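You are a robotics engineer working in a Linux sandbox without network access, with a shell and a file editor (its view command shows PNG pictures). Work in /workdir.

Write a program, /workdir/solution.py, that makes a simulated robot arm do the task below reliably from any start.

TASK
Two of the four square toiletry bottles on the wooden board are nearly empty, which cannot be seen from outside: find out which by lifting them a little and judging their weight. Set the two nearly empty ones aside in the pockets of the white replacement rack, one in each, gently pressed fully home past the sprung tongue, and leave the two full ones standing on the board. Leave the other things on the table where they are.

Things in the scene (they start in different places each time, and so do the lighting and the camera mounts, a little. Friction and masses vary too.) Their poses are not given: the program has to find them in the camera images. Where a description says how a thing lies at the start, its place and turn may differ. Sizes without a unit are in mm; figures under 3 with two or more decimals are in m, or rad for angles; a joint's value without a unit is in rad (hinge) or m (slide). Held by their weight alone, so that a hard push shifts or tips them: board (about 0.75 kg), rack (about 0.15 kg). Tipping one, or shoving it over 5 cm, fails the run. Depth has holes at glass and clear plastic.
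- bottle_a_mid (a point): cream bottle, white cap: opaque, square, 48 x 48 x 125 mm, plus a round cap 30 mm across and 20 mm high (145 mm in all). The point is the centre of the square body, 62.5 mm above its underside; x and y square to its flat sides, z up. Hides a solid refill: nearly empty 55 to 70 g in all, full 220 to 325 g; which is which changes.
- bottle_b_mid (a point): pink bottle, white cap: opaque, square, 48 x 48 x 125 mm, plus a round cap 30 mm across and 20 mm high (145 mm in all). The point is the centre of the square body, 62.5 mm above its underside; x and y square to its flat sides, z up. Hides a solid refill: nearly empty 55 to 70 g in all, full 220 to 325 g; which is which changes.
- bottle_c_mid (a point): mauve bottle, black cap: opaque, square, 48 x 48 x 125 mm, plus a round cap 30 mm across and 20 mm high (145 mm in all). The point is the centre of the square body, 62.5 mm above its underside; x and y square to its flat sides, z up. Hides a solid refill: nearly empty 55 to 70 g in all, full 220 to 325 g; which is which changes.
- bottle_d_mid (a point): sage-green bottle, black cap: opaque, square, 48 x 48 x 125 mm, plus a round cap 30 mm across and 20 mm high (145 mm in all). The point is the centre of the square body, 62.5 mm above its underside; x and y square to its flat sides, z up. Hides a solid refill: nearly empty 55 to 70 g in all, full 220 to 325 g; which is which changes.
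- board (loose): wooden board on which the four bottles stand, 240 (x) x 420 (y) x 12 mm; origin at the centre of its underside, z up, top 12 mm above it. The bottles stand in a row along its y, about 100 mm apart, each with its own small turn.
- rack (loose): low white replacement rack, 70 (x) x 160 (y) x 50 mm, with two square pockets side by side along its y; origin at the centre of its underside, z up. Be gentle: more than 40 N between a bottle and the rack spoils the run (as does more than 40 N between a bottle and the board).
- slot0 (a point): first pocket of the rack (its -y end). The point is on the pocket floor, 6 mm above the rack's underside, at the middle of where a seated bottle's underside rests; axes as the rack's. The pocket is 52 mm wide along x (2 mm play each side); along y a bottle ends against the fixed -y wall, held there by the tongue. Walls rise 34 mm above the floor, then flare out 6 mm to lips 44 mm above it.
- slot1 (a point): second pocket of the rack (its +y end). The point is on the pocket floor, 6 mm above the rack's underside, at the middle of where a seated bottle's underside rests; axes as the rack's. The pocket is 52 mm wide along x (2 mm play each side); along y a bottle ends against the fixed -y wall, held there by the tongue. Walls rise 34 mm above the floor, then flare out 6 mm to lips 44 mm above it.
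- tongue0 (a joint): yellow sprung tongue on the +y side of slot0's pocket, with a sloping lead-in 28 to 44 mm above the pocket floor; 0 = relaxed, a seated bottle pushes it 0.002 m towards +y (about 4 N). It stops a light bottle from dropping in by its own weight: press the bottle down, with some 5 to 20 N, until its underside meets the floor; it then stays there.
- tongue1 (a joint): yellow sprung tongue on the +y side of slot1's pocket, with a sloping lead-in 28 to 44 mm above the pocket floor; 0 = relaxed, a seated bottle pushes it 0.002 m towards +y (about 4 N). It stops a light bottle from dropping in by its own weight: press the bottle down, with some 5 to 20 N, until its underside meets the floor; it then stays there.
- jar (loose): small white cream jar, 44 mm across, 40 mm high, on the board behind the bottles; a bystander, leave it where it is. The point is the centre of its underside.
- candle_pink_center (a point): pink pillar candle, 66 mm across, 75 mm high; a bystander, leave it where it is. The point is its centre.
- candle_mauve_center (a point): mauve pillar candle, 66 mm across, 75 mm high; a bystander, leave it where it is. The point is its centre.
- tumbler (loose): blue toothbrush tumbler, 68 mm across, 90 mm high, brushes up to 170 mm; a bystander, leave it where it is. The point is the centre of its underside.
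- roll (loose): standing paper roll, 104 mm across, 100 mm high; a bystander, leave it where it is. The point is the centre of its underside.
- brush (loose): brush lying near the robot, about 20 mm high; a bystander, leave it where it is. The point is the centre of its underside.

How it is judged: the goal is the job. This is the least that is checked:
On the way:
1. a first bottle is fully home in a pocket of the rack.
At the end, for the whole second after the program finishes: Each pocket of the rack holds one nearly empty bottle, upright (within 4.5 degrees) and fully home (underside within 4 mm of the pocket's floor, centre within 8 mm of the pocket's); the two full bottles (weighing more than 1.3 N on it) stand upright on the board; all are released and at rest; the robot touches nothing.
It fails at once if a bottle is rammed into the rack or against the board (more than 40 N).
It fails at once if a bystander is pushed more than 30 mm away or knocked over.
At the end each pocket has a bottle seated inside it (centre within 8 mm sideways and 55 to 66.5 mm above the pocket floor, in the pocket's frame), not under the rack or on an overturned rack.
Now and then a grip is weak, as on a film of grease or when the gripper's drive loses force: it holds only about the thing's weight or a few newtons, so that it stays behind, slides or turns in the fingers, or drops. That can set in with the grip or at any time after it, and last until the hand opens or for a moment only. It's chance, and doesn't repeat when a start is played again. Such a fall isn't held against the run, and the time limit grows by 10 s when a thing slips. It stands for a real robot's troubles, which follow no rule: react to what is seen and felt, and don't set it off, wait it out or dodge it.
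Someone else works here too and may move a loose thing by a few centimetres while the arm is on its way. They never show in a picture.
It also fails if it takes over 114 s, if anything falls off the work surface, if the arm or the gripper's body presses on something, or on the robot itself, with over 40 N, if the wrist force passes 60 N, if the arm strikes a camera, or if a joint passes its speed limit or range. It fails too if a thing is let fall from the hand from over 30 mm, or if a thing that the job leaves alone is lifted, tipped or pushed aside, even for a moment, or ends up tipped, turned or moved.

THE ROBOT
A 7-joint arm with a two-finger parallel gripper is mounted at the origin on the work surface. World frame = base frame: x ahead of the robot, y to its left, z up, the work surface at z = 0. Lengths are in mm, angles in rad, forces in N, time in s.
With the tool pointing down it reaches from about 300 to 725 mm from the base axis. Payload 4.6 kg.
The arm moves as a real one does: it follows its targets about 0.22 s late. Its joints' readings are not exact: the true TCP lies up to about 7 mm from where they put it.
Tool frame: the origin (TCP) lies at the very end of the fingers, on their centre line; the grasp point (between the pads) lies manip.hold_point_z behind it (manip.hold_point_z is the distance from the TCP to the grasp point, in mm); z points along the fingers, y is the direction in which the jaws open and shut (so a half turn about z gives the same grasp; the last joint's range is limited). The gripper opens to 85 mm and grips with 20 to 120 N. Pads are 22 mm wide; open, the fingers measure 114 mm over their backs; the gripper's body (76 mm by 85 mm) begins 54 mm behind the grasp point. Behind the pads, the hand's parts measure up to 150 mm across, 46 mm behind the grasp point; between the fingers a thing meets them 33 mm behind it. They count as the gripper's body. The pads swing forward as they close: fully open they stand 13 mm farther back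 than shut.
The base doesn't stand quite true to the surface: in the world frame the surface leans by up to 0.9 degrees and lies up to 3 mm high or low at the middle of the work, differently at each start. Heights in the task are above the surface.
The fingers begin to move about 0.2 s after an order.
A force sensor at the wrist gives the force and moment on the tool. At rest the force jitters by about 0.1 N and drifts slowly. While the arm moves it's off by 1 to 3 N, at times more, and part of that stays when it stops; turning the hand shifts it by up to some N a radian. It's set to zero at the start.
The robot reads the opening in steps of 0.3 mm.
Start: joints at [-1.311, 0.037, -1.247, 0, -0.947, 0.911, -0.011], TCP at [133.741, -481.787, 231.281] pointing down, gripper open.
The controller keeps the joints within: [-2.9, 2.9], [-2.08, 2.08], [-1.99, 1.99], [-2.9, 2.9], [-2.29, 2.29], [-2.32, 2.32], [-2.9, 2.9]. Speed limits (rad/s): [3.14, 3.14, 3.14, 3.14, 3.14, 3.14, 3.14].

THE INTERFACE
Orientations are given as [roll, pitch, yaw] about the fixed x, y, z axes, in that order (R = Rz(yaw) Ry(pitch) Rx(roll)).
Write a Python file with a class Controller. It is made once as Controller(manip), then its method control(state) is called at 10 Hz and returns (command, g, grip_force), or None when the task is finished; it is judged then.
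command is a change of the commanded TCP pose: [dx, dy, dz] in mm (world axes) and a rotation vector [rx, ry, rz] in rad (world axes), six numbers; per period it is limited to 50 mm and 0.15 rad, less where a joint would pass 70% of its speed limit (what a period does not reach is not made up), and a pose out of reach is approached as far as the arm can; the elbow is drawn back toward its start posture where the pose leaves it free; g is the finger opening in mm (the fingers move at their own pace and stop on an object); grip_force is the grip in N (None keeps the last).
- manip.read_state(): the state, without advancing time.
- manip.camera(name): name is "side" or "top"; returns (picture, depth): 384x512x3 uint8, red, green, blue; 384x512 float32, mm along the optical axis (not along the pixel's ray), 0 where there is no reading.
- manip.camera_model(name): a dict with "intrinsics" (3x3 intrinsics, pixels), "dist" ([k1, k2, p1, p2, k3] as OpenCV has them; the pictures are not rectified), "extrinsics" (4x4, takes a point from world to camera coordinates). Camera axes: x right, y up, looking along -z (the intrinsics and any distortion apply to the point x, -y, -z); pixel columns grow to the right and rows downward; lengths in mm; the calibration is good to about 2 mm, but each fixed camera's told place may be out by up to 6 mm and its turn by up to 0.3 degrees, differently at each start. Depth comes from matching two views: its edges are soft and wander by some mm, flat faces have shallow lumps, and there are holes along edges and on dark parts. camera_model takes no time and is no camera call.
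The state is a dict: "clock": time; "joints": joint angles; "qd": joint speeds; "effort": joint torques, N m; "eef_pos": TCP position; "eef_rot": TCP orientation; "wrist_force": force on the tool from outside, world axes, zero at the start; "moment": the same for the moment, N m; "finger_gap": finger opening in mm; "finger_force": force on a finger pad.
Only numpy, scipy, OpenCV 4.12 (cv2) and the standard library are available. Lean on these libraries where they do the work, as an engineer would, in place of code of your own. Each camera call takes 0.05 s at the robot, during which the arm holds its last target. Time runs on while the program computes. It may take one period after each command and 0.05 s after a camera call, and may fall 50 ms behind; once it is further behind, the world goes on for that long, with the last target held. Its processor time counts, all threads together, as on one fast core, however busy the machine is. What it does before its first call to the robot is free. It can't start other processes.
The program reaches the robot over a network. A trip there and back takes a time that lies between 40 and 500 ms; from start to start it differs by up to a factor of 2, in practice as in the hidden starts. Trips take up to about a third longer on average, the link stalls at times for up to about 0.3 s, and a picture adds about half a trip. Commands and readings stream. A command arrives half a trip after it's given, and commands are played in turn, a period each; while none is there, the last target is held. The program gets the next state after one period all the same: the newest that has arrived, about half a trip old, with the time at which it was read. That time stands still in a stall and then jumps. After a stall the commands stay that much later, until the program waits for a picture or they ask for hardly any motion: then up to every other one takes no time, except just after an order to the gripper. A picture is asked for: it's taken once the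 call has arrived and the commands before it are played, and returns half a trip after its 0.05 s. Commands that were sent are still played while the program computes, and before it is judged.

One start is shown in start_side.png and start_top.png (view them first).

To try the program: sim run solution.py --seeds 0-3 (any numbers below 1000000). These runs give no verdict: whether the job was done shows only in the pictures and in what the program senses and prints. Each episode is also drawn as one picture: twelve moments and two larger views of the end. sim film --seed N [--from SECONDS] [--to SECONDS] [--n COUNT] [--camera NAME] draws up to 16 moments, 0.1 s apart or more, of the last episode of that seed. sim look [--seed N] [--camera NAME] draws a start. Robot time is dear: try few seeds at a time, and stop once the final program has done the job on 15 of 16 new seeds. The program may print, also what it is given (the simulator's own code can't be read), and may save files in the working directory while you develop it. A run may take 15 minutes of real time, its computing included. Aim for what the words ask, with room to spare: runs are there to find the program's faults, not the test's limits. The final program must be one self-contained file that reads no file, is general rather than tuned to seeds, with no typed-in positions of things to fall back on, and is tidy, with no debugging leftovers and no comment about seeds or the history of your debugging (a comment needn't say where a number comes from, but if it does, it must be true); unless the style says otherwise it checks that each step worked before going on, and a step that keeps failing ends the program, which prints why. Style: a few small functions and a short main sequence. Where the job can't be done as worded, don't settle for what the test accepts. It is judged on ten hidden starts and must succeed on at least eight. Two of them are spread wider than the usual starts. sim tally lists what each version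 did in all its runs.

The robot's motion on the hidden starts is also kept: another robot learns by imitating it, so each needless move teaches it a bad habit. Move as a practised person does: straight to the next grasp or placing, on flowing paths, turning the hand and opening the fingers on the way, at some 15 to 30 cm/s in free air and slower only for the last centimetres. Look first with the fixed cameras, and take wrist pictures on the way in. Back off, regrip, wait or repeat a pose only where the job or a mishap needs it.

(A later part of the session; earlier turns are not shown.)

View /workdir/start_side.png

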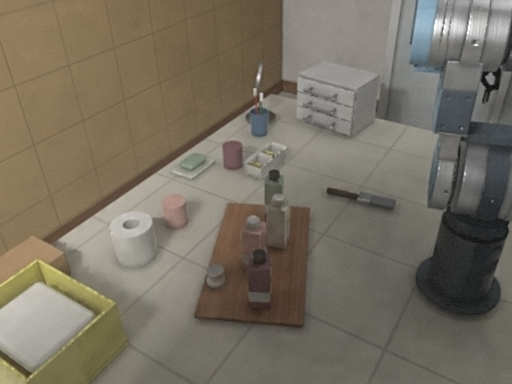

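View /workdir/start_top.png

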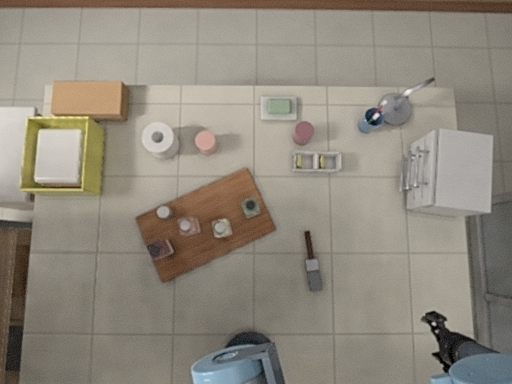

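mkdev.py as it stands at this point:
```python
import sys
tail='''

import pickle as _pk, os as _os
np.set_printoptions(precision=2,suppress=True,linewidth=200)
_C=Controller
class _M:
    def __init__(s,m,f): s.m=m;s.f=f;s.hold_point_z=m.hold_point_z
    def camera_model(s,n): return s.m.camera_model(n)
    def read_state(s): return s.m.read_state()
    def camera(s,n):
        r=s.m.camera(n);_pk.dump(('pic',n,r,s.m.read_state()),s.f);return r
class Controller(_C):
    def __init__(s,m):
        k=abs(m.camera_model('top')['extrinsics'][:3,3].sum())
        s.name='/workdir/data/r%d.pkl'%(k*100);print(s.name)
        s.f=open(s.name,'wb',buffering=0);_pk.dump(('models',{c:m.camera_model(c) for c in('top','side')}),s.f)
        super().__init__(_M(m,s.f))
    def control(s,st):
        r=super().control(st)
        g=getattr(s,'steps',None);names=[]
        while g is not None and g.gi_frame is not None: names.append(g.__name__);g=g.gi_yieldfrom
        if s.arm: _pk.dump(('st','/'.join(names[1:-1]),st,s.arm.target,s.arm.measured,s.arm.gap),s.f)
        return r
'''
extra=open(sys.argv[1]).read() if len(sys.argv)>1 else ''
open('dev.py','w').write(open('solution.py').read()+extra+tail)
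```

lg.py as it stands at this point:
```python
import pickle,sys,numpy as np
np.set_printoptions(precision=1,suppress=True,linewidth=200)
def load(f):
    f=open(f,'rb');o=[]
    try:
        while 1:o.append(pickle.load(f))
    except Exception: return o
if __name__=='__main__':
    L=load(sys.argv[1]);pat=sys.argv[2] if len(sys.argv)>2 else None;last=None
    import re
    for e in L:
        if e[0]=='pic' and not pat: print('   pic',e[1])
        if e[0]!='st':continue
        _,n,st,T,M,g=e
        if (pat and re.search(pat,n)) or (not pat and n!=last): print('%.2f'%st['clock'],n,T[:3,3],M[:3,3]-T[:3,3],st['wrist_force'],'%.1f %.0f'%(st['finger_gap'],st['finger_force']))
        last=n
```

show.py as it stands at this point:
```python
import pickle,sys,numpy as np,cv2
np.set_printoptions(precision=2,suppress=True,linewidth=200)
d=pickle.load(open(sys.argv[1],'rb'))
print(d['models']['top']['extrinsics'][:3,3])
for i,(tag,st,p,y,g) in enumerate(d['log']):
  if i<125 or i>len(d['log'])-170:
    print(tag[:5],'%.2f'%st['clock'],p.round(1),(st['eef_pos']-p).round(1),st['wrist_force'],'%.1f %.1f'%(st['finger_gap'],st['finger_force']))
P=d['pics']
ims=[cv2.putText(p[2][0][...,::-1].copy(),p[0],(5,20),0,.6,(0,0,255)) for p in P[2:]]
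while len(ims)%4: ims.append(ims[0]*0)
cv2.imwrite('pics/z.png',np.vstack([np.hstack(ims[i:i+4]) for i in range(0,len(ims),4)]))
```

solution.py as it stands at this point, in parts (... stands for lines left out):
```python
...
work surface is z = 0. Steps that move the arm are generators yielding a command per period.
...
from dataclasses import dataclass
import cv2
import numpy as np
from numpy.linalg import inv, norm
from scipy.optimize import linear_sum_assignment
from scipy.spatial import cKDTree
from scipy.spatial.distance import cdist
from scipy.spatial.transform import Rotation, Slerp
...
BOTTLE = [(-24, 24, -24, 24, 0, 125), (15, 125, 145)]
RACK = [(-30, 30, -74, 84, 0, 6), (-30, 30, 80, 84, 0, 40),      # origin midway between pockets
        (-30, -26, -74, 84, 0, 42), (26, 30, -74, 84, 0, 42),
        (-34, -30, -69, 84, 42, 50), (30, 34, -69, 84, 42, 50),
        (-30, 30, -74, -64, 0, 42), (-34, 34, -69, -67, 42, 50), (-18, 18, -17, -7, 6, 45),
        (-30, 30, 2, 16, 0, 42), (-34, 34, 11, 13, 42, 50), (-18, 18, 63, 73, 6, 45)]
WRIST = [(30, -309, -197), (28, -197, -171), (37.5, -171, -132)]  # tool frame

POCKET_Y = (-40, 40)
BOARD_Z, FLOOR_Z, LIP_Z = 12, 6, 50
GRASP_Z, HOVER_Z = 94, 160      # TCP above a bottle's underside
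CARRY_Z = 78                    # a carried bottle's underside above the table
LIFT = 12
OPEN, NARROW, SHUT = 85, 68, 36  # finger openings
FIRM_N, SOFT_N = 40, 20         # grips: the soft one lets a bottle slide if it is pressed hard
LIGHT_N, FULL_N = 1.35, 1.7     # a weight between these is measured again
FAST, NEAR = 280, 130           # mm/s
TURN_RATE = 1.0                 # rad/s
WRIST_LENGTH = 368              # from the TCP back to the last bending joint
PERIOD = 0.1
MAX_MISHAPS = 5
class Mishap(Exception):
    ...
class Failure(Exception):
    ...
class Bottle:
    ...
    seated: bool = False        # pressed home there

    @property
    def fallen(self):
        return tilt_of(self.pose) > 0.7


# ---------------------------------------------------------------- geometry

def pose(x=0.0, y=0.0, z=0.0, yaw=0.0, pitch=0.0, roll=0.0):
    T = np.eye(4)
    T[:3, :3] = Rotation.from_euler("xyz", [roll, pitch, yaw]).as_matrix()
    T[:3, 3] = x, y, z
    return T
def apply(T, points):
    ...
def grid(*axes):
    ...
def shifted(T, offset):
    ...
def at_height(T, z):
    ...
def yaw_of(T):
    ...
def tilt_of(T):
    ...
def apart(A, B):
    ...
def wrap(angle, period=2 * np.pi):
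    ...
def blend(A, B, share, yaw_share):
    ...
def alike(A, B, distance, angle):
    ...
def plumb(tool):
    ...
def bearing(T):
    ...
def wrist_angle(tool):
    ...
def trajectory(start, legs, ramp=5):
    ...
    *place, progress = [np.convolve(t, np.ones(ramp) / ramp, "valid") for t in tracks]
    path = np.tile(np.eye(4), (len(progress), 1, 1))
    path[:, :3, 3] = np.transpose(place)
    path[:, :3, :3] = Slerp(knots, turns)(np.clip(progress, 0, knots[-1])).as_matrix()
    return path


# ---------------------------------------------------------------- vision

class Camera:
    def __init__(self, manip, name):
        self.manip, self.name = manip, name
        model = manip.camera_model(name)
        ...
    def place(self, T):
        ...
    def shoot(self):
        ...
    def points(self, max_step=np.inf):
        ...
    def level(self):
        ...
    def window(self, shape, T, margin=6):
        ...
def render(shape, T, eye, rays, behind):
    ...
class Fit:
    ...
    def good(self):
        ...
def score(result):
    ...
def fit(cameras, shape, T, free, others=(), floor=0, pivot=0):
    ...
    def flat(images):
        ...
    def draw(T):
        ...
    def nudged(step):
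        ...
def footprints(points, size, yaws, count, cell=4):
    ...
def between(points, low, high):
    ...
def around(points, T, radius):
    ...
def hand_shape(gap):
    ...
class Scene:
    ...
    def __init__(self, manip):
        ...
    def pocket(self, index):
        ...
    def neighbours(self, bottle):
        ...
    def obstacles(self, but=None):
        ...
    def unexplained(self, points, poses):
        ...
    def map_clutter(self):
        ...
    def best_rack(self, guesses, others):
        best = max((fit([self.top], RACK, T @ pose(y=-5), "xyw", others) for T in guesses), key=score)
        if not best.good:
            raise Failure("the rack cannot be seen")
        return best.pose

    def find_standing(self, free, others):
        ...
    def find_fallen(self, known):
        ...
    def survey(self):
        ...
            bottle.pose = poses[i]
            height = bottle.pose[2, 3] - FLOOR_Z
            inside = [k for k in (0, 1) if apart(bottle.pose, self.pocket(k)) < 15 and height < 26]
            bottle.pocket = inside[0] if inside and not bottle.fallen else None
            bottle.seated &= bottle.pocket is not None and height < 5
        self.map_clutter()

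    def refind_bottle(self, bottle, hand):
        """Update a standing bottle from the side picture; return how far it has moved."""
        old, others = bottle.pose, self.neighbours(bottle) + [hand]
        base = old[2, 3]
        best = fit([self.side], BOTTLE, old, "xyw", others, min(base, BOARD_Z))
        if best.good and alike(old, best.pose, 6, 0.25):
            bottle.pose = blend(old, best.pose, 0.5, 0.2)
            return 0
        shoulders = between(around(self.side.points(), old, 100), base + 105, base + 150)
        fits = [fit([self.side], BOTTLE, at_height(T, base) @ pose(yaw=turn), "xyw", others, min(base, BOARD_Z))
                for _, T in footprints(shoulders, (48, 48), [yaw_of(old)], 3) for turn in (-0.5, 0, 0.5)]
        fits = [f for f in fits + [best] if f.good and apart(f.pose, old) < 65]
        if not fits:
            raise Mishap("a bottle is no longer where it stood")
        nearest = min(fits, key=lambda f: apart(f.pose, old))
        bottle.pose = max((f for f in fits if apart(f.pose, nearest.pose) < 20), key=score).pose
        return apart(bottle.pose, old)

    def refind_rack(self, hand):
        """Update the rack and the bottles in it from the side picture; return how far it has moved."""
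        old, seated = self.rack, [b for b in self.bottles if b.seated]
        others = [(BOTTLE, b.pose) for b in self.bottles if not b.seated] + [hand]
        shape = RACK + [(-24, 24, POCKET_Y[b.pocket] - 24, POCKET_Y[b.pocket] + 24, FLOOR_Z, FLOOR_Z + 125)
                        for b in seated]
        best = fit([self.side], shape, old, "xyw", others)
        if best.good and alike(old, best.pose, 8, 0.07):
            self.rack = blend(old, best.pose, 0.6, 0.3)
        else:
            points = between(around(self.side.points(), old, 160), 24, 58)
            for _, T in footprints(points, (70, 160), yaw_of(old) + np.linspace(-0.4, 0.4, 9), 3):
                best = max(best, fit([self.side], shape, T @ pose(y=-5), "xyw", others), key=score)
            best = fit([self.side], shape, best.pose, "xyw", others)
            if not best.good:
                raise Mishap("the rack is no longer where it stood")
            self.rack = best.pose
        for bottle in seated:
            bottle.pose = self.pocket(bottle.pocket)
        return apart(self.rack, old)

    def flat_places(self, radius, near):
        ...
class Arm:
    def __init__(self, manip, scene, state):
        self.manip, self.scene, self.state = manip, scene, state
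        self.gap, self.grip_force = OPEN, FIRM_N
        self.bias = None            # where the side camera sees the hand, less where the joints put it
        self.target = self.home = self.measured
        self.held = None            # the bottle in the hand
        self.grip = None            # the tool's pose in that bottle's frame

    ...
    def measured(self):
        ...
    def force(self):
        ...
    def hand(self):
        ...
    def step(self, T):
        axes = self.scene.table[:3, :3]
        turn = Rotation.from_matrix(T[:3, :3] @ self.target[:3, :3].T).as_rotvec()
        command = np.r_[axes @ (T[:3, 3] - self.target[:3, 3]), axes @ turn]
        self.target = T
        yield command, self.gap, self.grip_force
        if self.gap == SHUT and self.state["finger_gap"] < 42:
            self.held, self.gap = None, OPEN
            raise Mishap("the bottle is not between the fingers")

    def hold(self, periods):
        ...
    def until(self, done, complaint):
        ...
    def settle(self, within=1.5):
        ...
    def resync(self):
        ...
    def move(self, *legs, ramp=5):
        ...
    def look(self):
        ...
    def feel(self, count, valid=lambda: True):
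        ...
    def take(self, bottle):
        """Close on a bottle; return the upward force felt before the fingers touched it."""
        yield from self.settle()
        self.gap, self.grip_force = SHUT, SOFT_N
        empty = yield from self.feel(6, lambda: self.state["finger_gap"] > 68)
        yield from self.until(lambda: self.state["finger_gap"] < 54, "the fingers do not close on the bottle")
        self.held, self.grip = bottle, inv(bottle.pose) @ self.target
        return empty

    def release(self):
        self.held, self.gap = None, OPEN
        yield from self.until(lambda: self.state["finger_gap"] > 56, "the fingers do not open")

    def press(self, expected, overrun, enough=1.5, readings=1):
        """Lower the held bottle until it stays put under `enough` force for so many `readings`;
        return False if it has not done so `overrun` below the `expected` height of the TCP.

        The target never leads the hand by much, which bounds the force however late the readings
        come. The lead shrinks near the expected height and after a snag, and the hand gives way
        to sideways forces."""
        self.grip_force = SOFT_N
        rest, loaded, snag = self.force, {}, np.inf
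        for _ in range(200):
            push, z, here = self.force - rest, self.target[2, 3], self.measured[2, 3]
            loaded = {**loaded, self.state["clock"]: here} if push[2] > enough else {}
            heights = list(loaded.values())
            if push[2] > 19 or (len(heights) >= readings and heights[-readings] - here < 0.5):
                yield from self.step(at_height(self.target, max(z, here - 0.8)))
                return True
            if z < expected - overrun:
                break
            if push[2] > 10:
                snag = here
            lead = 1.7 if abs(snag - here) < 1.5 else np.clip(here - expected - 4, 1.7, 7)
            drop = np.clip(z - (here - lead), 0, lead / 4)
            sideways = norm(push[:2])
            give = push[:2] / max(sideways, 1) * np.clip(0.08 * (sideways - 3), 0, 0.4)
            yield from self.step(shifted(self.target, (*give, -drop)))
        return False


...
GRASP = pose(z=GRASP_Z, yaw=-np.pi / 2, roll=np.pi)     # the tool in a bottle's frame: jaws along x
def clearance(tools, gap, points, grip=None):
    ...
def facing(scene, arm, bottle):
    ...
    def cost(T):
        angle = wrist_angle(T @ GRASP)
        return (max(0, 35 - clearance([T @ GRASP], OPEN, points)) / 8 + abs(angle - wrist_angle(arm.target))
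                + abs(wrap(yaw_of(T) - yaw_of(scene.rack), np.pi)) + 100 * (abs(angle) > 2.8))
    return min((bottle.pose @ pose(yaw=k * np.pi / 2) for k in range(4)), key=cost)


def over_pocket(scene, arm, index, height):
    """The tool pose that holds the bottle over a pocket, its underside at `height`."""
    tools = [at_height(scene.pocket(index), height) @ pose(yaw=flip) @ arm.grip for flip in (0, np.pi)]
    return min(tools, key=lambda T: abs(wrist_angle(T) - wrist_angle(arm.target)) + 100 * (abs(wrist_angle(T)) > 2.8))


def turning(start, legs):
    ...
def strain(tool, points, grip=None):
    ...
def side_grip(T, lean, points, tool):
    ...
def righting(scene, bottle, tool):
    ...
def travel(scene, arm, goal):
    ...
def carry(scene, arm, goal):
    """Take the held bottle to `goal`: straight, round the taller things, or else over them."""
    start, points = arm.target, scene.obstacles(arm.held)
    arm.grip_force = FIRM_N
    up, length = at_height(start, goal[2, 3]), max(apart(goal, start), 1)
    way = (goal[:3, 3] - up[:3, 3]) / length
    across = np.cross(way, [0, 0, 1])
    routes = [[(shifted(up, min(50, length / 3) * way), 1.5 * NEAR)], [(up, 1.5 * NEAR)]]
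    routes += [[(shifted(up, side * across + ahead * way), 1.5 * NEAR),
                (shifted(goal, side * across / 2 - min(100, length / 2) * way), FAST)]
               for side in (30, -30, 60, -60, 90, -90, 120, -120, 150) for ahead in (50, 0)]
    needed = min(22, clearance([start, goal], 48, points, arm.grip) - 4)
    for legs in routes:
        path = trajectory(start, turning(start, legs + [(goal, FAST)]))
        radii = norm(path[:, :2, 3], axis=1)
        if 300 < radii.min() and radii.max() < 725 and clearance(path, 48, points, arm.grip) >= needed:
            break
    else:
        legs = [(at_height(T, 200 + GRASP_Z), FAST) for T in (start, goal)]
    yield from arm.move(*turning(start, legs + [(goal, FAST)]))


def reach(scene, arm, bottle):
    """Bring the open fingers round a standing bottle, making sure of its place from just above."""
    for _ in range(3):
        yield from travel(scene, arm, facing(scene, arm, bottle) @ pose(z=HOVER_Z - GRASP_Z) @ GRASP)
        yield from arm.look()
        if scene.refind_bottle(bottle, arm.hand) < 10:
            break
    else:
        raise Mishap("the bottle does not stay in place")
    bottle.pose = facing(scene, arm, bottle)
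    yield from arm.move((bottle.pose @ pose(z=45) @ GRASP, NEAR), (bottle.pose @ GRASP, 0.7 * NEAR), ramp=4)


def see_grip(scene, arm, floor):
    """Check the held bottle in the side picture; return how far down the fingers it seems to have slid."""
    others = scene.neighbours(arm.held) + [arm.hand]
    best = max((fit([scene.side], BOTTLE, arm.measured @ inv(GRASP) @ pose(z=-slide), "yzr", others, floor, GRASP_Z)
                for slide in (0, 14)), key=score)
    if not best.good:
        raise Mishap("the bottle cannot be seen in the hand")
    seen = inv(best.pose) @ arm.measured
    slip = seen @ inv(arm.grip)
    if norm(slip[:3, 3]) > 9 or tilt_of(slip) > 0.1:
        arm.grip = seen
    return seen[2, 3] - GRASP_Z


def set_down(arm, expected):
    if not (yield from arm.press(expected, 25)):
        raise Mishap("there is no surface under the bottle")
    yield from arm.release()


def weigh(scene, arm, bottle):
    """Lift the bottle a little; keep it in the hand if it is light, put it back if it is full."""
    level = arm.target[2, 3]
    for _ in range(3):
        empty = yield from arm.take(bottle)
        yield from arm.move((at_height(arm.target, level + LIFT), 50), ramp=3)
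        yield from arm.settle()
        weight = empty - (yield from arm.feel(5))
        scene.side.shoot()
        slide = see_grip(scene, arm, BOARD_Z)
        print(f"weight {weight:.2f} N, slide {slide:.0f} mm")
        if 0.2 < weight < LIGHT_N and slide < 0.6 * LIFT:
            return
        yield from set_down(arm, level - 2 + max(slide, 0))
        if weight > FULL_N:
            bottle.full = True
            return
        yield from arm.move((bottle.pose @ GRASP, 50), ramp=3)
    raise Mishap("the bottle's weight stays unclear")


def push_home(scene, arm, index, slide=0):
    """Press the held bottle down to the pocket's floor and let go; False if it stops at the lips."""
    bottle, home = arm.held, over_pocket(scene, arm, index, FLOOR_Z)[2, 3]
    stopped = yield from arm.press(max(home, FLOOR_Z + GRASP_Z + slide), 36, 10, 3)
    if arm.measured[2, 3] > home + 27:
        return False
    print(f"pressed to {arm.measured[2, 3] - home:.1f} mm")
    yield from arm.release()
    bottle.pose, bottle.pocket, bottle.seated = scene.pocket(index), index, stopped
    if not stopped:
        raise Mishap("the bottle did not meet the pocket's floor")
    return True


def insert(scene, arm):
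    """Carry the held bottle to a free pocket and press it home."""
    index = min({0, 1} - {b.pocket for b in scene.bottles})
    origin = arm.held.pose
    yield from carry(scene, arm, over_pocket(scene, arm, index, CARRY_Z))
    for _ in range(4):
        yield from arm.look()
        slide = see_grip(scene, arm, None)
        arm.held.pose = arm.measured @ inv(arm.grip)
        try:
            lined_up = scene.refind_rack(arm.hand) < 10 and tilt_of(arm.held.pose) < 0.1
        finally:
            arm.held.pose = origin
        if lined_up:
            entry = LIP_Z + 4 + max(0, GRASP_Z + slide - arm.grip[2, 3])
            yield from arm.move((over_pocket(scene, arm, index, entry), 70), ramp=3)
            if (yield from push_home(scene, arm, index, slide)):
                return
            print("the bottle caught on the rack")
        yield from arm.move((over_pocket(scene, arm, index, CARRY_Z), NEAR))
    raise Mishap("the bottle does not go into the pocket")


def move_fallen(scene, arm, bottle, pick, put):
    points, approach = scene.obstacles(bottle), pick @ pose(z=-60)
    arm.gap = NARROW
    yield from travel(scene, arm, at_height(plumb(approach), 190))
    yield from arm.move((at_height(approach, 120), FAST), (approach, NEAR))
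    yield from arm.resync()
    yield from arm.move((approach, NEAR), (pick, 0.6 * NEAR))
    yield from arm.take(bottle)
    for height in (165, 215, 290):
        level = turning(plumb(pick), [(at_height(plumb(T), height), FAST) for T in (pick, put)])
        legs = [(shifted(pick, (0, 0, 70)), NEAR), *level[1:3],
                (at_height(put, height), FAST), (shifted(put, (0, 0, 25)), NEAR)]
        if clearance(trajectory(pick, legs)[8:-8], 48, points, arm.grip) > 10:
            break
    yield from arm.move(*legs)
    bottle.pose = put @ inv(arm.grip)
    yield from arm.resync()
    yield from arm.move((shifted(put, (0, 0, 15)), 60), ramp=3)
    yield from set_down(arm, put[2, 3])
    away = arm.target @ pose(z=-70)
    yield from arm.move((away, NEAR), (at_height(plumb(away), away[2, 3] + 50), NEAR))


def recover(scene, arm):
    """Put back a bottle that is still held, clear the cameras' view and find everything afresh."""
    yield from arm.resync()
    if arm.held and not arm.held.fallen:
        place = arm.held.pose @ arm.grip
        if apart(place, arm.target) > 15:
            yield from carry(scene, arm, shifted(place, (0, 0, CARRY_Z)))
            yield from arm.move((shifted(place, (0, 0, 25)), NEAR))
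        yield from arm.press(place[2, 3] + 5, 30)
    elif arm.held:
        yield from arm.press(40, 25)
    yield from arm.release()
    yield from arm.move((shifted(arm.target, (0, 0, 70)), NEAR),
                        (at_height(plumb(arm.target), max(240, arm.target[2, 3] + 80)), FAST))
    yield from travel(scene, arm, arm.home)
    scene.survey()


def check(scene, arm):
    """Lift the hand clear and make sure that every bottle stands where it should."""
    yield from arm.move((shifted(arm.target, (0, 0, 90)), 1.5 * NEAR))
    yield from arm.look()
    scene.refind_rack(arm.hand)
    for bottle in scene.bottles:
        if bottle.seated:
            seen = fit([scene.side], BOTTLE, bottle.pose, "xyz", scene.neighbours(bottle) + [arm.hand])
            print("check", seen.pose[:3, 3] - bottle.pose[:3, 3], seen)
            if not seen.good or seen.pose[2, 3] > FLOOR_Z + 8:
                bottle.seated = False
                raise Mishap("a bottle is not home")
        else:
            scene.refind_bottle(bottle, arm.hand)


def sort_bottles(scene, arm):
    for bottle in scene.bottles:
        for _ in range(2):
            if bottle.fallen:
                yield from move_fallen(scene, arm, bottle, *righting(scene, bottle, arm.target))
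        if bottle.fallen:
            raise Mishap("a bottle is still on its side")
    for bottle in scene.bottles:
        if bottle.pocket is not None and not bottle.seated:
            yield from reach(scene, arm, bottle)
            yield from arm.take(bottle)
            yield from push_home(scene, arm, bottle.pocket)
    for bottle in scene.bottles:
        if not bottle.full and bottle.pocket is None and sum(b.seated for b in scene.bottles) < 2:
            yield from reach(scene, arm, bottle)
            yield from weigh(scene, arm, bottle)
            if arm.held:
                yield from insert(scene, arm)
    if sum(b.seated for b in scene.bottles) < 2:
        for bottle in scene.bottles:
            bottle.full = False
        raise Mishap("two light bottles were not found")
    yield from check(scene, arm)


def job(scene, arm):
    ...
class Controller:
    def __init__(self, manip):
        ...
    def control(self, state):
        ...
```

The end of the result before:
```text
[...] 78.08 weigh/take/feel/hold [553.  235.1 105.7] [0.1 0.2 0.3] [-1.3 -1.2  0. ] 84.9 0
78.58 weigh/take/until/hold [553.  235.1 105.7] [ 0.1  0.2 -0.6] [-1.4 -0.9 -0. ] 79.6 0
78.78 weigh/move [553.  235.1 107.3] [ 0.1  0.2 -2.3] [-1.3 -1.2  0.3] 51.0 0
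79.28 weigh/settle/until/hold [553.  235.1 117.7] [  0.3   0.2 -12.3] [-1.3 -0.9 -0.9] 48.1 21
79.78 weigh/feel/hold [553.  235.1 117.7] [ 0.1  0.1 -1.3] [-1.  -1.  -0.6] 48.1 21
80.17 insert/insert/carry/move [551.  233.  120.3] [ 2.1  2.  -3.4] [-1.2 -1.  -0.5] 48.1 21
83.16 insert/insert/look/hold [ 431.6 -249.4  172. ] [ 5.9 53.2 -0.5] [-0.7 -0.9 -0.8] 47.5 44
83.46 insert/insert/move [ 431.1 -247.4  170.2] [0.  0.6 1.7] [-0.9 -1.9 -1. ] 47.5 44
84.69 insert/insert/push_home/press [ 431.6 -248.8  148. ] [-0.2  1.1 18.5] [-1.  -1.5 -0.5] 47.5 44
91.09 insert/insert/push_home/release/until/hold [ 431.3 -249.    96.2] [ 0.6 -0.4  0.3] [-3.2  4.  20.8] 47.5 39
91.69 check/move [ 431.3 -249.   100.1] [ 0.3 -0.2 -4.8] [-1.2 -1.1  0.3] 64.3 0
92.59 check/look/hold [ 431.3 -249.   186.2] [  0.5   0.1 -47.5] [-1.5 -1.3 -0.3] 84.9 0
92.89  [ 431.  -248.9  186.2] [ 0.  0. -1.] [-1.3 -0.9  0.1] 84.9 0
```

```bash
cd /workdir; python3 - <<'E'
s=open('solution.py').read()
def rep(a,b):
    global s
    assert s.count(a)==1,a
    s=s.replace(a,b)
def cut(a,b,new):
    global s
    i=s.index(a);j=s.index(b,i);s=s[:i]+new+s[j:]
cut("FIRM_N, SOFT_N","LIGHT_N","GRIP_N = 20                     # soft, so that a bottle slides in the fingers if it is pressed hard\nSINK, CREEP = 7, 1.5            # how far the target may lead the hand while pressing\n")
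rep("self.gap, self.grip_force = OPEN, FIRM_N","self.gap = self.opening = OPEN")
rep("self.gap, self.grip_force = SHUT, SOFT_N","self.gap = SHUT")
rep("self.gap, self.grip_force\n","self.gap, GRIP_N\n")
rep("    arm.grip_force = FIRM_N\n","")
rep('''        self.held, self.gap = None, OPEN
        yield from self.until''','''        self.held, self.gap = None, self.opening
        yield from self.until''')
rep('''self.held, self.gap = None, OPEN
            raise''','''self.held, self.gap = None, self.opening
            raise''')
rep('self.state["finger_gap"] > 68','self.state["finger_gap"] > 64')
rep("    arm.gap = NARROW\n","    arm.gap = arm.opening = NARROW\n")
cut("    def press(","# ------------",'''    def press(self, lowest, lead, rest, enough, readings=1):
        """Lower the held bottle. Return True once it stays put for so many readings under `enough`
        more force than `rest`, False if the TCP's target gets down to `lowest` first.

        The target never leads the hand by more than `lead` (less after a snag), which bounds the
        force however late the readings come. The hand gives way to sideways forces."""
        loaded, snag = {}, np.inf
        for _ in range(200):
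            push, z, here = self.force - rest, self.target[2, 3], self.measured[2, 3]
            loaded = {**loaded, self.state["clock"]: here} if push[2] > enough else {}
            heights = list(loaded.values())
            if push[2] > 19 or (len(heights) >= readings and heights[-readings] - here < 0.5):
                yield from self.step(at_height(self.target, max(z, here - 0.7)))
                return True
            if z < lowest + 0.01:
                return False
            if push[2] > 10:
                snag = here
            allowed = CREEP + 0.3 if snag - here < 1.5 else lead
            drop = np.clip(z - max(here - allowed, lowest), 0, allowed / 4)
            sideways = norm(push[:2])
            give = push[:2] / max(sideways, 1) * np.clip(0.08 * (sideways - 3), 0, 0.4)
            yield from self.step(shifted(self.target, (*give, -drop)))
        raise Mishap("the bottle does not come down")


''')
rep('''    bottle.pose = facing(scene, arm, bottle)
''','''    bottle.pose = facing(scene, arm, bottle)
    roomy = clearance([bottle.pose @ GRASP], OPEN, scene.obstacles(bottle)) > 12
    arm.gap = arm.opening = OPEN if roomy else NARROW
''')
cut("    seen = inv(best.pose) @ arm.measured","def weigh",'''    seen = inv(best.pose) @ arm.measured
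    slip, slide = seen @ inv(GRASP), seen[2, 3] - GRASP_Z
    if tilt_of(slip) > 0.1 or abs(slip[1, 3]) > 9:
        arm.grip = seen
    else:
        arm.grip = pose(z=slide if abs(slide) > 7 else 0) @ GRASP
    return slide


def set_down(arm, level):
    """Lower the held bottle until it touches, a little below the TCP height `level`, and let go."""
    rest = arm.force
    touched = yield from arm.press(level, SINK, rest, 1.5)
    if not touched and not (yield from arm.press(level - 35, CREEP, rest, 1.5)):
        raise Mishap("there is no surface under the bottle")
    yield from arm.release()


''')
rep("slide = see_grip(scene, arm, BOARD_Z)","slide = see_grip(scene, arm, min(bottle.pose[2, 3], BOARD_Z))")
rep("level - 2 + max(slide, 0))","level + max(slide, 0))")
cut("def push_home","def move_fallen",'''def push_home(scene, arm, index, slide=0):
    """Press the held bottle down to the pocket's floor and let go; False if it stops at the lips."""
    bottle, home, rest = arm.held, over_pocket(scene, arm, index, FLOOR_Z)[2, 3], arm.force
    stopped = yield from arm.press(max(home, FLOOR_Z + GRASP_Z + slide) + 2.5, SINK, rest, 13, 4)
    if not stopped:
        stopped = yield from arm.press(home - 32, CREEP, rest, 8, 2)
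    error = arm.measured[2, 3] - home
    if error > 27:
        return False
    print(f"pressed to {error:.1f} mm")
    yield from arm.release()
    bottle.pose, bottle.pocket, bottle.seated = scene.pocket(index), index, stopped
    if not stopped:
        raise Mishap("the bottle did not meet the pocket's floor")
    if abs(error) > 6:
        yield from check(scene, arm)
    return True


def insert(scene, arm):
    """Carry the held bottle to a free pocket and press it home."""
    index = min({0, 1} - {b.pocket for b in scene.bottles})
    yield from carry(scene, arm, over_pocket(scene, arm, index, CARRY_Z))
    for _ in range(4):
        yield from arm.look()
        slide = see_grip(scene, arm, None)
        hanging = arm.measured @ inv(arm.grip)
        if scene.refind_rack([arm.hand, (BOTTLE, hanging)], arm.held) < 10 and tilt_of(hanging) < 0.1:
            entry = LIP_Z + 3 + max(0, GRASP_Z + slide - arm.grip[2, 3])
            yield from arm.move((over_pocket(scene, arm, index, entry), 70), ramp=3)
            if (yield from push_home(scene, arm, index, slide)):
                return
            print("The bottle caught on the rack.")
        yield from arm.move((over_pocket(scene, arm, index, CARRY_Z), NEAR))
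    raise Mishap("the bottle does not go into the pocket")


''')
rep("def refind_rack(self, hand):","def refind_rack(self, hand, held=None):")
rep("if not b.seated] + [hand]","if not b.seated and b is not held] + hand")
rep("    scene.refind_rack(arm.hand)\n","    scene.refind_rack([arm.hand])\n")
rep("yield from set_down(arm, put[2, 3])","yield from set_down(arm, put[2, 3] + 4)")
rep("        yield from arm.press(place[2, 3] + 5, 30)\n    elif arm.held:\n        yield from arm.press(40, 25)\n    yield from arm.release()\n",
    "        yield from set_down(arm, place[2, 3] + 10)\n    elif arm.held:\n        yield from set_down(arm, 55)\n    yield from arm.release()\n")
rep('''    yield from arm.move((shifted(arm.target, (0, 0, 90)), 1.5 * NEAR))
''','''    yield from arm.move((at_height(arm.target, FLOOR_Z + HOVER_Z + 20), 1.5 * NEAR))
''')
rep('''seen.pose[:3, 3] - bottle.pose[:3, 3], seen)''','''seen.pose[:3, 3] - bottle.pose[:3, 3])''')
open('solution.py','w').write(s)
E
python3 mkdev.py; sim run dev.py --seeds 10-15 | grep -v drawn
```

```text
seed 10: ran (56.82 s, 1.25 s of it while the program computed)
  peaks (forces smoothed over 0.04 s; joint_speed as a share of its limit): {'wrist_N': 20.76, 'joint_speed': 0.19}
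  printed:
    /workdir/data/r168307.pkl
    weight 2.58 N, slide -1 mm
    weight 2.68 N, slide -2 mm
    weight 0.87 N, slide 0 mm
    pressed to 0.2 mm
    weight 0.70 N, slide 0 mm
    pressed to 1.2 mm
    check [ 0.56 -1.2   4.55]
    check [-2.34  2.84 -0.28]
    Done: both light bottles are home.
seed 11: ran (68.71 s, 2.01 s of it while the program computed)
  peaks (forces smoothed over 0.04 s; joint_speed as a share of its limit): {'wrist_N': 28.83, 'joint_speed': 0.25}
  printed:
    /workdir/data/r169900.pkl
    weight 2.46 N, slide -2 mm
    weight 0.71 N, slide -1 mm
    pressed to 0.8 mm
    weight 3.20 N, slide 1 mm
    weight 0.76 N, slide 4 mm
    pressed to 5.3 mm
    check [ 0.14 -7.77  9.49]
    At 53 s: a bottle is not home.
    pressed to -1.7 mm
    check [-0.82 -5.46  6.9 ]
    check [1.01 0.31 1.66]
    Done: both light bottles are home.
seed 12: ran (114.4 s, 4.67 s of it while the program computed)
  peaks (forces smoothed over 0.04 s; joint_speed as a share of its limit): {'wrist_N': 20.24, 'joint_speed': 0.27}
  printed:
    /workdir/data/r168764.pkl
    weight 3.09 N, slide 1 mm
    weight 0.47 N, slide -1 mm
    pressed to -0.4 mm
    weight 0.66 N, slide -1 mm
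    pressed to 0.4 mm
    check [-2.66  1.94 11.21]
    At 47 s: a bottle is not home.
    pressed to -2.8 mm
    check [ 0.25 -0.41 14.19]
    At 61 s: a bottle is not home.
    pressed to -1.6 mm
    check [ 0.98 -2.9  11.84]
    At 75 s: a bottle is not home.
    pressed to -1.5 mm
    check [-2.93  0.21 14.33]
    At 87 s: a bottle is not home.
    pressed to -2.1 mm
    check [-1.09  1.63 10.35]
    At 100 s: a bottle is not home.
    pressed to -2.7 mm
    check [-2.   -1.07  9.52]
    At 113 s: a bottle is not home.
    Stopped: too many steps went wrong.
seed 13: ran (57.94 s, 1.21 s of it while the program computed)
  peaks (forces smoothed over 0.04 s; joint_speed as a share of its limit): {'wrist_N': 24.61, 'joint_speed': 0.29}; upsets: ['rack was moved 32 mm at 2.8 s']
  printed:
    /workdir/data/r171643.pkl
    weight 3.32 N, slide -0 mm
    weight 2.47 N, slide 0 mm
    weight 0.95 N, slide 4 mm
    pressed to 1.9 mm
    weight 0.83 N, slide 1 mm
    pressed to -0.1 mm
    check [-0.2   3.14 -0.25]
    check [-1.71 -0.02 -2.75]
    Done: both light bottles are home.
seed 14: ran (48.88 s, 0.94 s of it while the program computed)
  peaks (forces smoothed over 0.04 s; joint_speed as a share of its limit): {'wrist_N': 19.08, 'joint_speed': 0.3}
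  printed:
    /workdir/data/r170215.pkl
    weight 3.16 N, slide 1 mm
    weight 0.67 N, slide 3 mm
    pressed to 0.7 mm
    weight 0.89 N, slide 1 mm
    pressed to -0.2 mm
    check [-0.06 -1.23  3.09]
    check [-0.3   0.67 -3.56]
    Done: both light bottles are home.
seed 15: ran (56.53 s, 1.34 s of it while the program computed)
  peaks (forces smoothed over 0.04 s; joint_speed as a share of its limit): {'wrist_N': 21.06, 'joint_speed': 0.23}
  printed:
    /workdir/data/r172601.pkl
    weight 0.51 N, slide 5 mm
    pressed to 3.5 mm
    weight 2.78 N, slide -2 mm
    weight 2.40 N, slide -3 mm
    weight 0.98 N, slide -1 mm
    pressed to -1.3 mm
    check [-2.05 -2.11  6.46]
    check [-0.18  0.72 -2.81]
    Done: both light bottles are home.
6 run
```

```bash
cd /workdir; cat > t5.py <<'E'
import sys
from lg import load
from solution import *
rows=[]
for f in sys.argv[1:]:
    L=load(f);last=None
    for i,e in enumerate(L):
        if e[0]=='st':last=e
        if e[0]=='pic' and last and 'check' in last[1]:break
    c=Camera(type('M',(),{'camera_model':lambda s,n:L[0][1][n]})(),'side');im,de=e[2];c.depth=de
    u,v=cv2.projectPoints(apply(inv(c.pose),[last[4][:3,3]-[0,0,60]]),np.zeros(3),np.zeros(3),*c.lens)[0][0,0].astype(int)
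    sl=np.s_[v-45:v+45,u-28:u+28];h=(c.eye+c.rays*de[...,None])[...,2]
    hh=cv2.applyColorMap(np.clip(h*1.3,0,255).astype(np.uint8),cv2.COLORMAP_TURBO);hh[de==0]=0
    rows.append(cv2.resize(np.vstack([im[sl][...,::-1],hh[sl]]),None,fx=6,fy=6,interpolation=0))
cv2.imwrite('pics/z.png',np.hstack(rows))
E
python3 t5.py data/r168764.pkl data/r169900.pkl data/r172601.pkl data/r171643.pkl;  python3 lg.py data/r172601.pkl | sed 's/sort_bottles.//' | grep -v pic | head -48
```

View /workdir/pics/z.png

```text
0.00 reach/travel/move [ 136.4 -475.9  239.5] [-2.4 -3.4  0.5] [0. 0. 0.] 85.4 0
4.35 reach/look/hold [435.2 -58.4 172. ] [-28.1 -39.7   6.2] [-1.5 -2.6  0.5] 84.9 0
4.64 reach/move [433.8 -58.2 164.2] [-0.7 -0.7  3.5] [-1.4 -1.6  0. ] 84.9 0
6.06 weigh/take/settle/until/hold [435.2 -58.1 106. ] [ 0.  -0.2 19.5] [-2.  -1.8  0.3] 84.9 0
6.47 weigh/take/feel/hold [435.2 -58.1 106. ] [ 0.  -0.1  1.5] [-1.4 -2.  -0.2] 84.9 0
6.97 weigh/take/until/hold [435.2 -58.1 106. ] [ 0.1 -0.1  0.3] [-1.9 -1.7  0.1] 75.0 0
7.17 weigh/move [435.2 -58.1 107.7] [ 0.3 -0.2 -1.4] [-0.3 -3.6  8.5] 48.3 19
7.66 weigh/settle/until/hold [435.2 -58.1 118. ] [  0.   -0.1 -10.9] [-2.2 -2.1 -0.5] 47.5 29
8.07 weigh/feel/hold [435.2 -58.1 118. ] [ 0.1 -0.  -0.8] [-1.9 -1.6 -0.2] 47.5 27
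8.47 insert/carry/move [435.3 -60.8 120.9] [-0.1  2.6 -2.7] [-1.7 -1.9 -0.3] 47.5 27
10.73 insert/look/hold [ 448.4 -403.9  172. ] [-1.6 52.9  1. ] [-1.2 -2.3 -0.3] 47.5 27
11.03 insert/move [ 447.6 -403.1  170. ] [-0.2  0.5  2.7] [-1.8 -1.9 -1.1] 47.5 27
12.02 insert/push_home/press [ 449.1 -404.5  151.7] [-1.3  0.9 18.5] [-2.  -2.2  0.1] 47.5 27
18.42 insert/push_home/release/until/hold [ 449.1 -404.5  102.8] [ 0.1 -0.2  0.7] [-5.1 -0.1 16.7] 47.5 28
18.92 reach/travel/move [ 449.1 -404.5  106.7] [ 0.  -0.1 -3.9] [-2.3 -2.2  0.2] 58.2 0
21.42 reach/look/hold [461.8  55.1 172. ] [ -0.6 -48.8   1.9] [-0.8 -1.4 -0.3] 84.9 0
21.72 reach/move [462.   54.  169.3] [ 0.1 -0.9  3.5] [-1.4 -2.7 -0. ] 84.9 0
23.07 weigh/take/settle/until/hold [461.1  55.2 106. ] [ 0.1 -0.2 23. ] [-1.2 -2.1  0. ] 84.9 0
23.57 weigh/take/feel/hold [461.1  55.2 106. ] [ 0.  -0.1  1. ] [-1.4 -2.5  0.5] 84.9 0
24.08 weigh/take/until/hold [461.1  55.2 106. ] [ 0.2 -0.1  0.2] [-1.4 -2.2  0.2] 75.0 0
24.28 weigh/move [461.1  55.2 107.7] [ 0.5 -0.1 -1.5] [-0.3 -2.6  8. ] 48.1 20
24.78 weigh/settle/until/hold [461.1  55.2 118. ] [ -0.5  -0.2 -10.8] [-1.2 -2.5 -3. ] 48.1 21
25.18 weigh/feel/hold [461.1  55.2 118. ] [ 0.  -0.  -0.8] [-1.5 -2.3 -2.3] 48.1 21
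25.58 weigh/set_down/press [461.1  55.2 116.2] [-0.1 -0.   1.9] [-1.4 -2.3 -2.3] 48.1 21
27.74 weigh/set_down/release/until/hold [461.1  55.2 105.6] [ 0.2 -0.3  0.6] [-2.1 -3.5  5.2] 48.1 20
28.25 reach/travel/move [461.1  55.2 109.5] [ 0.6 -0.3 -3.8] [-1.4 -2.3  0.3] 58.5 0
29.45 reach/look/hold [493.9 149.  172. ] [-14.3 -41.9   0.5] [-1.  -3.2  0.5] 84.9 0
29.75 reach/move [493.4 148.3 169. ] [-0.3 -0.8  3.6] [-1.5 -2.5  0.4] 84.9 0
31.17 weigh/take/settle/until/hold [494.2 149.1 106. ] [ 0.  -0.2 22.1] [-2.1 -2.1  0.5] 84.9 0
31.67 weigh/take/feel/hold [494.2 149.1 106. ] [ 0.1 -0.2  1. ] [-1.5 -2.2  0.3] 84.9 0
32.17 weigh/take/until/hold [494.2 149.1 106. ] [ 0.1 -0.2  0.3] [-1.6 -2.3  0.4] 75.0 0
32.36 weigh/move [494.2 149.1 107.7] [ 0.3 -0.1 -1.3] [ 2.5 -2.1  5.6] 48.1 22
32.87 weigh/settle/until/hold [494.2 149.1 118. ] [  0.1  -0.2 -10.9] [-1.9 -2.3 -2.1] 48.1 21
33.27 weigh/feel/hold [494.2 149.1 118. ] [ 0.1 -0.1 -0.8] [-1.4 -2.4 -1.8] 48.1 21
33.67 weigh/set_down/press [494.2 149.1 116.2] [-0.  -0.1  1.9] [-1.5 -2.3 -1.9] 48.1 21
35.64 weigh/set_down/release/until/hold [494.2 149.1 105.7] [ 0.1 -0.3  0.7] [-1.7 -2.8  0.7] 48.1 21
36.14 reach/travel/move [494.2 149.1 109.6] [ 0.3 -0.2 -3.7] [-1.7 -2.6  0.6] 58.7 0
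37.24 reach/look/hold [507.4 234.8 172. ] [ -7.4 -50.2  -2.8] [-1.3 -2.3 -0.4] 84.9 0
37.54 reach/move [508.1 234.3 168.6] [-0.1 -1.   3.5] [-1.1 -2.1 -0. ] 84.9 0
38.95 weigh/take/settle/until/hold [508.  235.4 106. ] [ 0.  -0.2 21.8] [-1.5 -2.8  0.6] 84.9 0
39.46 weigh/take/feel/hold [508.  235.4 106. ] [ 0.1 -0.2  0.9] [-1.7 -2.5  0.4] 84.9 0
39.95 weigh/take/until/hold [508.  235.4 106. ] [ 0.1 -0.2  0.3] [-1.5 -2.7  0.4] 75.0 0
40.15 weigh/move [508.  235.4 107.7] [ 0.3 -0.1 -1.4] [-0.1 -3.   9. ] 48.6 19
40.66 weigh/settle/until/hold [508.  235.4 118. ] [ -0.4  -0.4 -10.9] [-1.8 -2.7 -0.5] 48.3 20
41.06 weigh/feel/hold [508.  235.4 118. ] [ 0.  -0.1 -0.8] [-1.5 -2.8 -0.6] 48.3 20
41.46 insert/carry/move [504.3 235.7 119.3] [ 3.6 -0.4 -1.2] [-1.3 -2.4 -0.4] 48.3 20
45.28 insert/look/hold [ 465.  -326.1  172. ] [-27.6  47.8   1.1] [-1.9 -3.5 -0.2] 48.3 20
45.59 insert/move [ 465.  -323.8  169.7] [-0.2  0.7  2.6] [-1.  -2.  -0.4] 48.3 20
```

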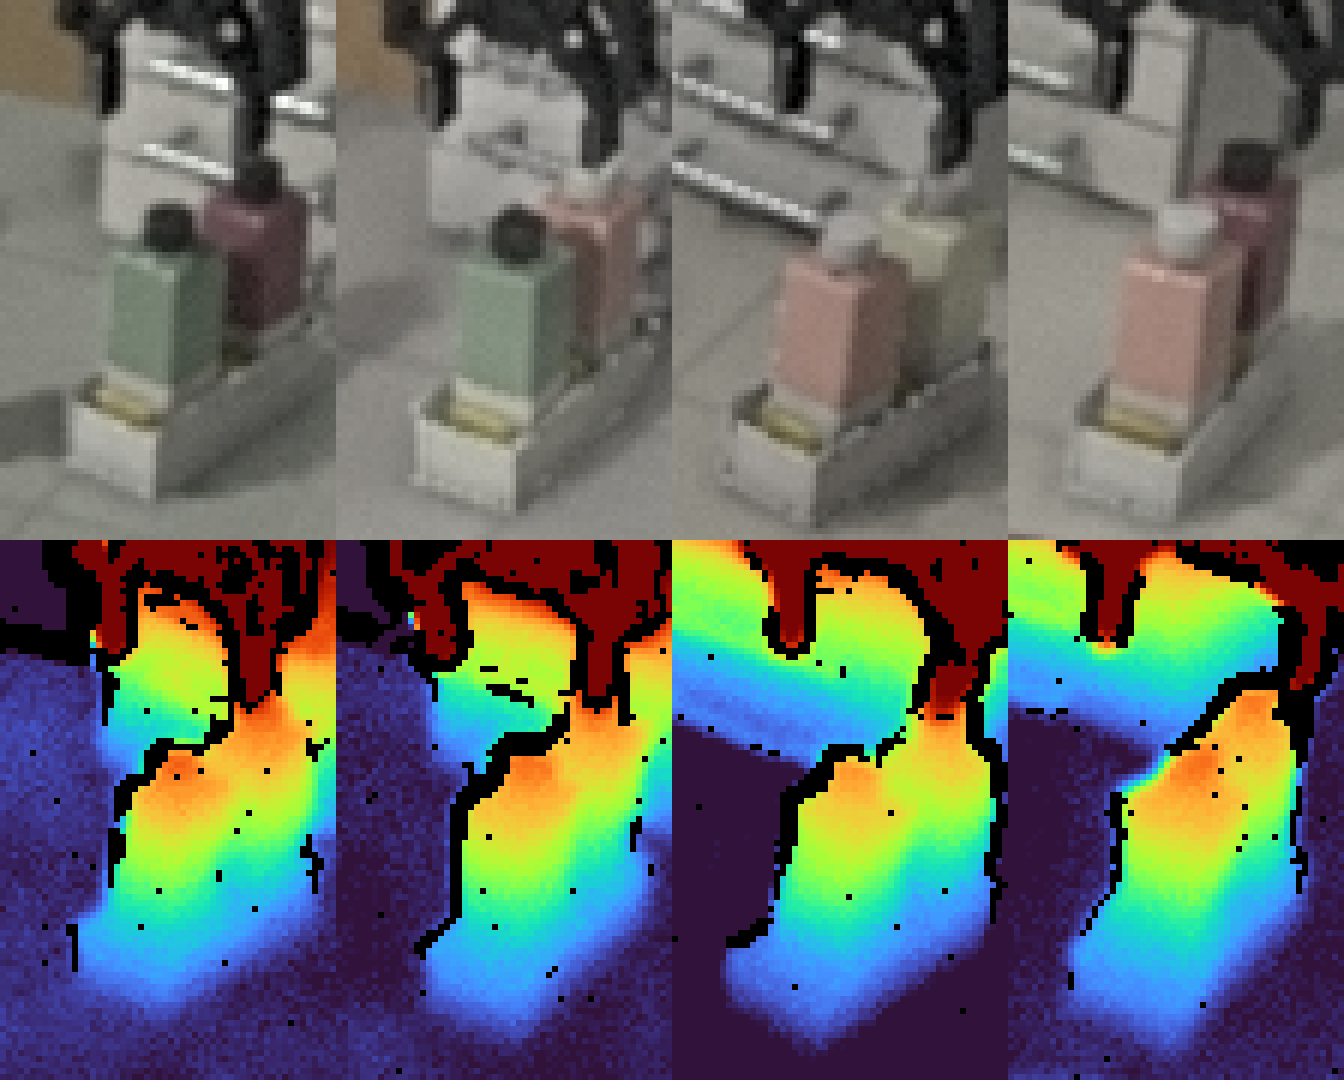

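```bash
cd /workdir; python3 - <<'E'
s=open('solution.py').read()
def rep(a,b):
    global s
    assert s.count(a)==1,a
    s=s.replace(a,b)
def cut(a,b,new):
    global s
    i=s.index(a);j=s.index(b,i);s=s[:i]+new+s[j:]
rep("SINK, CREEP = 7,","SINK, CREEP = 8,")
cut("    def refind_bottle","    def refind_rack",'''    def spot(self, bottle, hand):
        """The fit of a standing bottle in the side picture, searching nearby if it has moved."""
        old, others = bottle.pose, self.neighbours(bottle) + [hand]
        base = old[2, 3]

        def attempt(T):
            return fit([self.side], BOTTLE, T, "xyw", others, min(base, BOARD_Z))

        first = attempt(old)
        if first.holes < 0.1 and first.hidden < 0.3 and alike(old, first.pose, 6, 0.25):
            return first
        shoulders = between(around(self.side.points(), old, 100), base + 105, base + 150)
        fits = [attempt(at_height(T, base) @ pose(yaw=turn))
                for _, T in footprints(shoulders, (48, 48), [yaw_of(old)], 3) for turn in (-0.4, 0.4)]
        fits = [f for f in fits + [first] if f.good and apart(f.pose, old) < 65]
        best = max(fits, key=lambda f: score(f) * (1 - apart(f.pose, old) / 90), default=None)
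        return attempt(best.pose) if best else first

    def refind_bottles(self, wanted, hand):
        """Update the bottles outside the rack from the side picture; those `wanted` must be seen."""
        for bottle in sorted(self.bottles, key=lambda b: norm(b.pose[:3, 3] - self.side.eye)):
            if bottle.seated or bottle.fallen:
                continue
            seen = self.spot(bottle, hand)
            if bottle in wanted and not seen.good:
                raise Mishap("a bottle is no longer where it stood")
            if bottle in wanted:
                near = alike(bottle.pose, seen.pose, 6, 0.25)
                bottle.pose = blend(bottle.pose, seen.pose, 0.5, 0.2) if near else seen.pose
            elif seen.good and seen.hidden < 0.3 and apart(seen.pose, bottle.pose) > 12:
                bottle.pose = seen.pose

''')
rep('''        yield from travel(scene, arm, facing(scene, arm, bottle) @ pose(z=HOVER_Z - GRASP_Z) @ GRASP)
        yield from arm.look()
        if scene.refind_bottle(bottle, arm.hand) < 10:
''','''        expected = facing(scene, arm, bottle)
        yield from travel(scene, arm, expected @ pose(z=HOVER_Z - GRASP_Z) @ GRASP)
        yield from arm.look()
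        scene.refind_bottles([bottle], arm.hand)
        if apart(bottle.pose, expected) < 10:
''')
rep('''    roomy = clearance([bottle.pose @ GRASP], OPEN, scene.obstacles(bottle)) > 12
    arm.gap = arm.opening = OPEN if roomy else NARROW
''','''    arm.gap = arm.opening = opening(scene, bottle, bottle.pose @ GRASP)
''')
rep('''def over_pocket''','''def opening(scene, bottle, tool):
    return OPEN if clearance([tool], OPEN, scene.obstacles(bottle)) > 12 else NARROW


def over_pocket''')
rep('''    print(f"pressed to {error:.1f} mm")
''','''    print(f"pressed to {error:.1f} mm")
    arm.opening = opening(scene, bottle, arm.target)
''')
rep('''    if abs(error) > 6:
        yield from check(scene, arm)
''','''    if abs(error) > 7:
        yield from withdraw(scene, arm)
        seen = fit([scene.side], BOTTLE, bottle.pose, "z", scene.neighbours(bottle) + [arm.hand], None)
        if seen.pose[2, 3] > FLOOR_Z + 6:
            raise Mishap("the bottle stands too high in its pocket")
''')
cut("def check(","def sort_bottles","")
rep("def push_home",'''def withdraw(scene, arm):
    """Lift the hand clear of the rack and look at it."""
    yield from arm.move((at_height(arm.target, FLOOR_Z + HOVER_Z + 35), 1.5 * NEAR))
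    yield from arm.look()
    scene.refind_rack([arm.hand])


def push_home''')
rep("    yield from check(scene, arm)\n",'''    yield from withdraw(scene, arm)
    scene.refind_bottles([b for b in scene.bottles if not b.seated], arm.hand)
''')
rep('''for T in guesses), key=score)
        if not best.good:''','''for T in guesses),
                   key=score, default=None)
        if best is None or not best.good:''')
open('solution.py','w').write(s)
E
cat > t6.py <<'E'
import sys,copy,time
from lg import load
from solution import *
np.set_printoptions(precision=1,suppress=True,linewidth=200)
rng=np.random.default_rng(1);E={'one':[],'all':[],'rack':[],'none':[]};TT=[]
def pert(c,a=.25):
    t=rng.uniform(0,6.3);r=rng.uniform(15,45);return pose(*(c+r*np.array([np.cos(t),np.sin(t)])),0,rng.uniform(-a,a))@pose(*-c)
for f in sys.argv[1:]:
    L=load(f);pics=[e for e in L if e[0]=='pic']
    class M:
        def camera_model(s,n):return L[0][1][n]
        def camera(s,n):return pics[int(n=='side')][2]
    S=Scene(M());last=None;nr=0;gone=[];cur=None
    for e in L:
        if e[0]=='st':
            last=e
            if 'recover' in e[1]:break
        if e[0]!='pic' or not last or 'look' not in last[1]:continue
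        S.side.depth=e[2][1];hand=(hand_shape(last[2]['finger_gap']),last[3])
        if 'reach' in last[1]:
            for g in gone:g.seated=True
            cur=b=min(S.bottles,key=lambda b:apart(b.pose,last[3]));true=[x.pose for x in S.bottles];tb=b.pose
            for mode in('none','one','one','one','all','all','all'):
                P=pert(tb[:2,3],.25 if mode=='one' else .08)
                for x,T in zip(S.bottles,true): x.pose=P@T if (mode=='all' and not x.seated) or (mode=='one' and x is b) else T
                t=time.time()
                try:
                    S.refind_bottles([b],hand)
                    if mode!='none':S.refind_bottles([b],hand)
                    E[mode].append((apart(b.pose,tb),abs(np.degrees(wrap(yaw_of(b.pose)-yaw_of(tb),np.pi/2))),max(apart(x.pose,T) for x,T in zip(S.bottles,true))))
                except Mishap: E[mode].append((-1,-1,-1))
                if mode=='none':TT.append(time.time()-t)
            for x,T in zip(S.bottles,true):x.pose=T
        elif 'insert' in last[1]:
            h=[hand,(BOTTLE,last[3]@inv(GRASP))];S.refind_rack(h,cur);R=S.rack
            for _ in range(5):
                S.rack=pert(R[:2,3])@R
                try:S.refind_rack(h,cur);E['rack'].append((apart(S.rack,R),abs(np.degrees(yaw_of(S.rack)-yaw_of(R))),0))
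                except Mishap:E['rack'].append((-1,-1,-1))
            S.rack=R
            if cur not in gone:cur.pocket=len(gone);gone.append(cur);cur.pose=S.pocket(cur.pocket)
for k,v in E.items():
    v=np.array(v);print(k,len(v),'lost',(v[:,0]<0).sum(),'pos',np.sort(v[:,0])[-8:],'yaw',np.sort(v[:,1])[-8:],'others',np.sort(v[:,2])[-12:])
print(np.array(TT)*1000)
E
OMP_NUM_THREADS=1 python3 t6.py data/r168307.pkl data/r169900.pkl data/r168764.pkl data/r171643.pkl data/r170215.pkl data/r172601.pkl
```

```text
one 66 lost 0 pos [1.8 1.8 1.9 1.9 1.9 2.4 2.4 2.5] yaw [ 7.1  7.2  7.2  8.5  8.6  8.9 10.1 10.3] others [1.7 1.7 1.7 1.8 1.8 1.8 1.9 1.9 1.9 2.4 2.4 2.5]
all 66 lost 0 pos [1.6 1.8 1.9 2.  2.  2.4 2.4 2.4] yaw [ 7.1  7.5  7.9  8.4  8.6  8.8  9.1 10.1] others [2.3 2.3 2.4 2.4 2.4 2.7 2.8 2.8 2.8 8.4 9.7 9.9]
rack 80 lost 0 pos [1.6 1.6 1.6 1.6 1.6 1.6 1.7 1.7] yaw [1.7 1.7 1.8 2.4 2.4 2.4 2.4 2.5] others [0. 0. 0. 0. 0. 0. 0. 0. 0. 0. 0. 0.]
none 22 lost 0 pos [0.7 0.7 0.8 0.8 0.8 0.9 1.  1.2] yaw [0.5 0.6 0.7 0.7 0.8 1.2 1.3 1.4] others [0.4 0.5 0.6 0.6 0.7 0.7 0.8 0.8 0.8 0.9 1.  1.2]
[344.1 107.3 354.9  91.  118.6 112.3 101.9  96.5  99.4 123.6  79.5 111.8 103.5 395.7  77.3 127.1 114.3  88.1 109.   82.2  89.7  95.1]
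```

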